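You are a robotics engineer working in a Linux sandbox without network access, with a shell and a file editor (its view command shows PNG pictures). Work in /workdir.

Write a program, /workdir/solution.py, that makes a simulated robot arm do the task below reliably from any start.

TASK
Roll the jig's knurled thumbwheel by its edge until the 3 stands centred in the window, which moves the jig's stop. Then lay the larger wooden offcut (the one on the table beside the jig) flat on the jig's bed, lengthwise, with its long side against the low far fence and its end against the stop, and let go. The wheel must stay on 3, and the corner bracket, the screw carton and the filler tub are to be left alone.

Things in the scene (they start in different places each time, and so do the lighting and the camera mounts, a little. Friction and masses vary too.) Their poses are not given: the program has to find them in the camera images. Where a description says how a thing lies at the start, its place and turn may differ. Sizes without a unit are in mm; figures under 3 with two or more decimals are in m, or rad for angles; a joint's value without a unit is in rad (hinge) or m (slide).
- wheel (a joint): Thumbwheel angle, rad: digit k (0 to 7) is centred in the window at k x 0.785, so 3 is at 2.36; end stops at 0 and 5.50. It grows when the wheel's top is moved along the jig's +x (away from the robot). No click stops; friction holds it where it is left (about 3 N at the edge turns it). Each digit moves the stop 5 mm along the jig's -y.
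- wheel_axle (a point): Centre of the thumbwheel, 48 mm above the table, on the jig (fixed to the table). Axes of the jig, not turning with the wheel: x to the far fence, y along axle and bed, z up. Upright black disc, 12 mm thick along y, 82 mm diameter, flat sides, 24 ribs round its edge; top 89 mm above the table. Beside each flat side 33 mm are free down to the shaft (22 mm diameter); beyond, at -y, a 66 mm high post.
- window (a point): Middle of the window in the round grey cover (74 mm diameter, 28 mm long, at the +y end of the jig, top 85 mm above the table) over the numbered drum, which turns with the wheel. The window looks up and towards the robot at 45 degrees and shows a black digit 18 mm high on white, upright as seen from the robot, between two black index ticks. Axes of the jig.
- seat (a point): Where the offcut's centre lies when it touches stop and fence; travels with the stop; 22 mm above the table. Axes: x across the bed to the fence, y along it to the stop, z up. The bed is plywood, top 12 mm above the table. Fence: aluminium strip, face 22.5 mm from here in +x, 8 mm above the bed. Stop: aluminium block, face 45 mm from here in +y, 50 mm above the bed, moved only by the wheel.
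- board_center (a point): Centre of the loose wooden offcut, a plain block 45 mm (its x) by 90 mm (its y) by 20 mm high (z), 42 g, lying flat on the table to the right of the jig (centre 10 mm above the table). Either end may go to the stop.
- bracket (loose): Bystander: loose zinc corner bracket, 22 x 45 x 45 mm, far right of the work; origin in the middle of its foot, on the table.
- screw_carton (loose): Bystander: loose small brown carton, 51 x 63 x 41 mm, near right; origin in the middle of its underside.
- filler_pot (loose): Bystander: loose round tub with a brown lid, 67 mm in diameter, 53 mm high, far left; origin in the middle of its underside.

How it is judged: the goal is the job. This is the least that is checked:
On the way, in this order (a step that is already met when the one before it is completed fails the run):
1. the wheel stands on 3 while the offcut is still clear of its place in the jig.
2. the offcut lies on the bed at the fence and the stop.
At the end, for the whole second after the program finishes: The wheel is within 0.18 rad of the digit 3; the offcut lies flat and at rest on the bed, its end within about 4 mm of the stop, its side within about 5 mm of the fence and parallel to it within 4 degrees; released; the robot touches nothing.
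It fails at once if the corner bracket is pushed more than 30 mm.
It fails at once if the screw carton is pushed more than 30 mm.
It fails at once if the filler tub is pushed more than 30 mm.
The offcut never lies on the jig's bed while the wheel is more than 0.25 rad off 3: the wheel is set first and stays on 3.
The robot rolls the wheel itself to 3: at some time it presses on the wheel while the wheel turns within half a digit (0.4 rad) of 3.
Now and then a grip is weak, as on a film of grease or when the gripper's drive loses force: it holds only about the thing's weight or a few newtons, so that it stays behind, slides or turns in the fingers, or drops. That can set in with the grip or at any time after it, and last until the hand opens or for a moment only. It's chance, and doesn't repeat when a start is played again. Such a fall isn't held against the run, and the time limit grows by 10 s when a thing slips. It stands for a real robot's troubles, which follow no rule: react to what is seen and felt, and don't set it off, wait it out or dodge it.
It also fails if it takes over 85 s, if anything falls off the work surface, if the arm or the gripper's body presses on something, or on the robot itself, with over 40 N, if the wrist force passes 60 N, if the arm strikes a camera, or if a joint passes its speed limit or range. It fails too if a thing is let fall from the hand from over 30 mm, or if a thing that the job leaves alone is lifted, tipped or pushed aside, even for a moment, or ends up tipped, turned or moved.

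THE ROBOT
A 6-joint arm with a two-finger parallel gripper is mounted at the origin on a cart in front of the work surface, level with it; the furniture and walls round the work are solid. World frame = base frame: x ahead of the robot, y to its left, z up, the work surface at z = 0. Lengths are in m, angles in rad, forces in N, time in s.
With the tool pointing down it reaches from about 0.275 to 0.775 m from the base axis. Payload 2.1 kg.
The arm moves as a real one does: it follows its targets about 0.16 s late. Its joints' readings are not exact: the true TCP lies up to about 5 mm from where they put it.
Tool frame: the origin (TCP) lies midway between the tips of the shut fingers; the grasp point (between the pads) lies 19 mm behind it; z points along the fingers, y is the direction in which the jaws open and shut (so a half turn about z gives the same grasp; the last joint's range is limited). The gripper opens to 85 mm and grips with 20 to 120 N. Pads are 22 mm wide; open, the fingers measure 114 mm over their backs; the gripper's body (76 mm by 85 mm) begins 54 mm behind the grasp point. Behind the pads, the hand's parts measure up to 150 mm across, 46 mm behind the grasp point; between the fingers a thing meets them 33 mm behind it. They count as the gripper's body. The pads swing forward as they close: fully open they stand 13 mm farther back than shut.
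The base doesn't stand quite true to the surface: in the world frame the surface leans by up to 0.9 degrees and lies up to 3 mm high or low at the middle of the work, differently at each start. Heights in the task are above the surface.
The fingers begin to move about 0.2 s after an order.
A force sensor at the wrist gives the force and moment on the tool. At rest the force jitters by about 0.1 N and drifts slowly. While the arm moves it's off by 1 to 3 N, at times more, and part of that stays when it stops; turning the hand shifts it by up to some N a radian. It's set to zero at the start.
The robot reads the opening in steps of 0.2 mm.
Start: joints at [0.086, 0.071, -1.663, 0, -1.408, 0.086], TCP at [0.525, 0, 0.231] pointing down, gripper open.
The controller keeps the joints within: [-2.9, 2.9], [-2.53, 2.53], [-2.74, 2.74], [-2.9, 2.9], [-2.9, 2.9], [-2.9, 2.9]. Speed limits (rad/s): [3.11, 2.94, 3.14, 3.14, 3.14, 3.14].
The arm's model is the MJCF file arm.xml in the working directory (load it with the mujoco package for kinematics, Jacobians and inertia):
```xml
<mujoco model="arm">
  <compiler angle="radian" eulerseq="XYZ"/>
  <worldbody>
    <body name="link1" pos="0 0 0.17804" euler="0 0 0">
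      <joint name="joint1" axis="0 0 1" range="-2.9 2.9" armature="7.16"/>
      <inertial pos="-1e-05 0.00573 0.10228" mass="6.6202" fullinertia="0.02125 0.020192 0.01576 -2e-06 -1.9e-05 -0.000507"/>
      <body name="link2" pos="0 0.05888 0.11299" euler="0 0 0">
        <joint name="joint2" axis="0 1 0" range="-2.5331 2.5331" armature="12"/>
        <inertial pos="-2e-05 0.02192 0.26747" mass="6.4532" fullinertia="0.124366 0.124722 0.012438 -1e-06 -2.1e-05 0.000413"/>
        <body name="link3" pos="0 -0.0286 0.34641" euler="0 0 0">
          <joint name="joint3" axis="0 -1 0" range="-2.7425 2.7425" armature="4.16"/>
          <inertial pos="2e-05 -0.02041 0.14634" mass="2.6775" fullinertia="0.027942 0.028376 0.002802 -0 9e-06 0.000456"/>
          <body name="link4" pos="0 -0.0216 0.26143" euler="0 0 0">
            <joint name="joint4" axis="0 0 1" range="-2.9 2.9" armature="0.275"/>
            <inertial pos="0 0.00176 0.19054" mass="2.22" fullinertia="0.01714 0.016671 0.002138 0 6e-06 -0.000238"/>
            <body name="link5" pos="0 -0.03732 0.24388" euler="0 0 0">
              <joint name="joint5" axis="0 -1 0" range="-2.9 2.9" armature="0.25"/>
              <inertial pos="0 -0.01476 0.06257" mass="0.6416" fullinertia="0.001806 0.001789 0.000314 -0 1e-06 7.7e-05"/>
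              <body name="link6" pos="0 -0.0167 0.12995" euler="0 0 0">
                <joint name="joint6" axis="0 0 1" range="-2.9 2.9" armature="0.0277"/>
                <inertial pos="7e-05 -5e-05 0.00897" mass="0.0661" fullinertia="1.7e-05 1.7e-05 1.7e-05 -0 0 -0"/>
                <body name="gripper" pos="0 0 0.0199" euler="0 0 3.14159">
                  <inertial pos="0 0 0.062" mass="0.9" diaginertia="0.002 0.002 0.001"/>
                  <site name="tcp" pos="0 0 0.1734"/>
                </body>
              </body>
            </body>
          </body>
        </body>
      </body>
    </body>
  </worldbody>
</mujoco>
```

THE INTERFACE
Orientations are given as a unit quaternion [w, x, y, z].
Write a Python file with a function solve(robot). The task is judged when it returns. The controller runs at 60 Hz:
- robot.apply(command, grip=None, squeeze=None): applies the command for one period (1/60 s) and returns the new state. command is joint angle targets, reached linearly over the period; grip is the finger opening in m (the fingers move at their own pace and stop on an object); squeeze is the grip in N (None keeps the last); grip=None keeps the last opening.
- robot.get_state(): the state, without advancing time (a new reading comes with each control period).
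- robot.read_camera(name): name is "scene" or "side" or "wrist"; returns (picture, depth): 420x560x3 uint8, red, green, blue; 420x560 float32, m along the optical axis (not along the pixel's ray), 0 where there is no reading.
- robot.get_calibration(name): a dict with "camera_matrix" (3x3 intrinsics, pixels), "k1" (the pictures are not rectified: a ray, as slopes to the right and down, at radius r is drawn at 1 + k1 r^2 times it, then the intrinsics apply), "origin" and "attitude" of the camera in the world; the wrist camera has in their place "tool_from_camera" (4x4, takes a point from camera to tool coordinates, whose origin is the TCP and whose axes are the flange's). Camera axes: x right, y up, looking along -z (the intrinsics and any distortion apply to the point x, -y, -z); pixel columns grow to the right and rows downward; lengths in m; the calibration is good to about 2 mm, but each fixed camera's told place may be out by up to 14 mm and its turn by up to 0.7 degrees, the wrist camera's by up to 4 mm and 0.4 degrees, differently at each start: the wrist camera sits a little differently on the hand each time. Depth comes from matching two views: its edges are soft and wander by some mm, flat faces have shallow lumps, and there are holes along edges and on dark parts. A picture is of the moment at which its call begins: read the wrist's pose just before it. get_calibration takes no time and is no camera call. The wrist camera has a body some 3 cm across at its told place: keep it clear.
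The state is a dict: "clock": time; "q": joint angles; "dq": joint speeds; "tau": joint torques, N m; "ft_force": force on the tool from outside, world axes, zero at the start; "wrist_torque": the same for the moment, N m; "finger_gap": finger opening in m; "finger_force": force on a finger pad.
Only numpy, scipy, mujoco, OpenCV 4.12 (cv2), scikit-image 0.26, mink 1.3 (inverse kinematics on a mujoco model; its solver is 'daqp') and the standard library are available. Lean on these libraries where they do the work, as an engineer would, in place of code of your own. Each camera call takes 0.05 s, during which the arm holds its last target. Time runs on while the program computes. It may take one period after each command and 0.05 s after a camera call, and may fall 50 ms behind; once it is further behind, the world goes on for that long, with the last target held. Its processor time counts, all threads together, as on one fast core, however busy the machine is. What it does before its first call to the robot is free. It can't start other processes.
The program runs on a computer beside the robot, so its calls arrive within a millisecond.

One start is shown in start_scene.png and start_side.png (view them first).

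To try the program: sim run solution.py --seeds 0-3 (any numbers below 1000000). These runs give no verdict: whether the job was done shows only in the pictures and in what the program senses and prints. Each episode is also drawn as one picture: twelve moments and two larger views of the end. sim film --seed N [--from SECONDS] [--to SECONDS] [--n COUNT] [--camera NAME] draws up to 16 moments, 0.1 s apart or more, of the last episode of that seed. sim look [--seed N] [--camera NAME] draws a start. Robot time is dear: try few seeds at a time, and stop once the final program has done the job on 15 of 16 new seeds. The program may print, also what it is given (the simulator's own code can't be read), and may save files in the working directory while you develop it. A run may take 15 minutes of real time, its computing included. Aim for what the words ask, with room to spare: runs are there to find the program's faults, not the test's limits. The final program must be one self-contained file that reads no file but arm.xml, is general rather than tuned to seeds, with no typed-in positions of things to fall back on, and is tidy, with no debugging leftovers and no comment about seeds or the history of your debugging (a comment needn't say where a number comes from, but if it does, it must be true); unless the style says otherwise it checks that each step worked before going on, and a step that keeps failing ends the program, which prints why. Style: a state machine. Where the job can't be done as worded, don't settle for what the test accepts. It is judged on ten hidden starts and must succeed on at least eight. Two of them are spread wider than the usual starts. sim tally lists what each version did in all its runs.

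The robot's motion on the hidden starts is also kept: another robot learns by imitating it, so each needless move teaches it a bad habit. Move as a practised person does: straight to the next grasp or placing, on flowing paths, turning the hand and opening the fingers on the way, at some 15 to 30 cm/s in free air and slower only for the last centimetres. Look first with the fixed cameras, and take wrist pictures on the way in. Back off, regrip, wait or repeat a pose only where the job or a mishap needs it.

View /workdir/start_scene.png

View /workdir/start_side.png

```bash
cd /workdir; ls -la; cat arm.xml; sim --help; nproc; python -V
```

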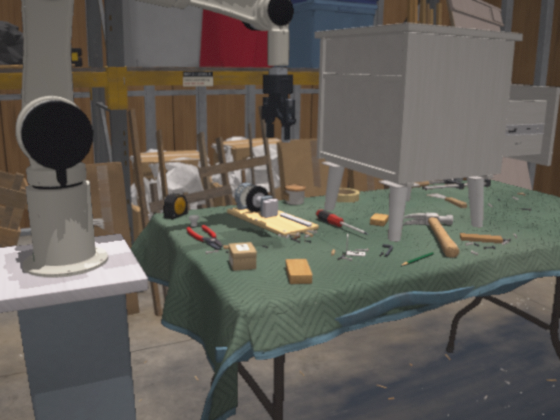

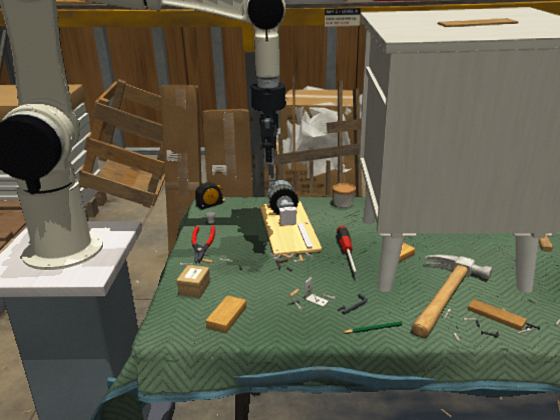

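```text
total 656
drwxr-xr-x  3 agent agent   4096 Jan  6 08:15 .
drwxr-xr-x 23 root  root    4096 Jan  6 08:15 ..
-rw-r--r--  1 agent agent   2074 Jan  1  1970 arm.xml
drwxr-xr-x  2 agent agent   4096 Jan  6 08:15 pics
-rw-r--r--  1 agent agent 287799 Jan  1  1970 start_scene.png
-rw-r--r--  1 agent agent 362958 Jan  1  1970 start_side.png
<mujoco model="arm">
  <compiler angle="radian" eulerseq="XYZ"/>
  <worldbody>
    <body name="link1" pos="0 0 0.17804" euler="0 0 0">
      <joint name="joint1" axis="0 0 1" range="-2.9 2.9" armature="7.16"/>
      <inertial pos="-1e-05 0.00573 0.10228" mass="6.6202" fullinertia="0.02125 0.020192 0.01576 -2e-06 -1.9e-05 -0.000507"/>
      <body name="link2" pos="0 0.05888 0.11299" euler="0 0 0">
        <joint name="joint2" axis="0 1 0" range="-2.5331 2.5331" armature="12"/>
        <inertial pos="-2e-05 0.02192 0.26747" mass="6.4532" fullinertia="0.124366 0.124722 0.012438 -1e-06 -2.1e-05 0.000413"/>
        <body name="link3" pos="0 -0.0286 0.34641" euler="0 0 0">
          <joint name="joint3" axis="0 -1 0" range="-2.7425 2.7425" armature="4.16"/>
          <inertial pos="2e-05 -0.02041 0.14634" mass="2.6775" fullinertia="0.027942 0.028376 0.002802 -0 9e-06 0.000456"/>
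          <body name="link4" pos="0 -0.0216 0.26143" euler="0 0 0">
            <joint name="joint4" axis="0 0 1" range="-2.9 2.9" armature="0.275"/>
            <inertial pos="0 0.00176 0.19054" mass="2.22" fullinertia="0.01714 0.016671 0.002138 0 6e-06 -0.000238"/>
            <body name="link5" pos="0 -0.03732 0.24388" euler="0 0 0">
              <joint name="joint5" axis="0 -1 0" range="-2.9 2.9" armature="0.25"/>
              <inertial pos="0 -0.01476 0.06257" mass="0.6416" fullinertia="0.001806 0.001789 0.000314 -0 1e-06 7.7e-05"/>
              <body name="link6" pos="0 -0.0167 0.12995" euler="0 0 0">
                <joint name="joint6" axis="0 0 1" range="-2.9 2.9" armature="0.0277"/>
                <inertial pos="7e-05 -5e-05 0.00897" mass="0.0661" fullinertia="1.7e-05 1.7e-05 1.7e-05 -0 0 -0"/>
                <body name="gripper" pos="0 0 0.0199" euler="0 0 3.14159">
                  <inertial pos="0 0 0.062" mass="0.9" diaginertia="0.002 0.002 0.001"/>
                  <site name="tcp" pos="0 0 0.1734"/>
                </body>
              </body>
            </body>
          </body>
        </body>
      </body>
    </body>
  </worldbody>
</mujoco>usage: sim [-h] {run,look,film,tally} ...

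positional arguments:
  {run,look,film,tally}

options:
  -h, --help            show this help message and exit
4
Python 3.13.15
```

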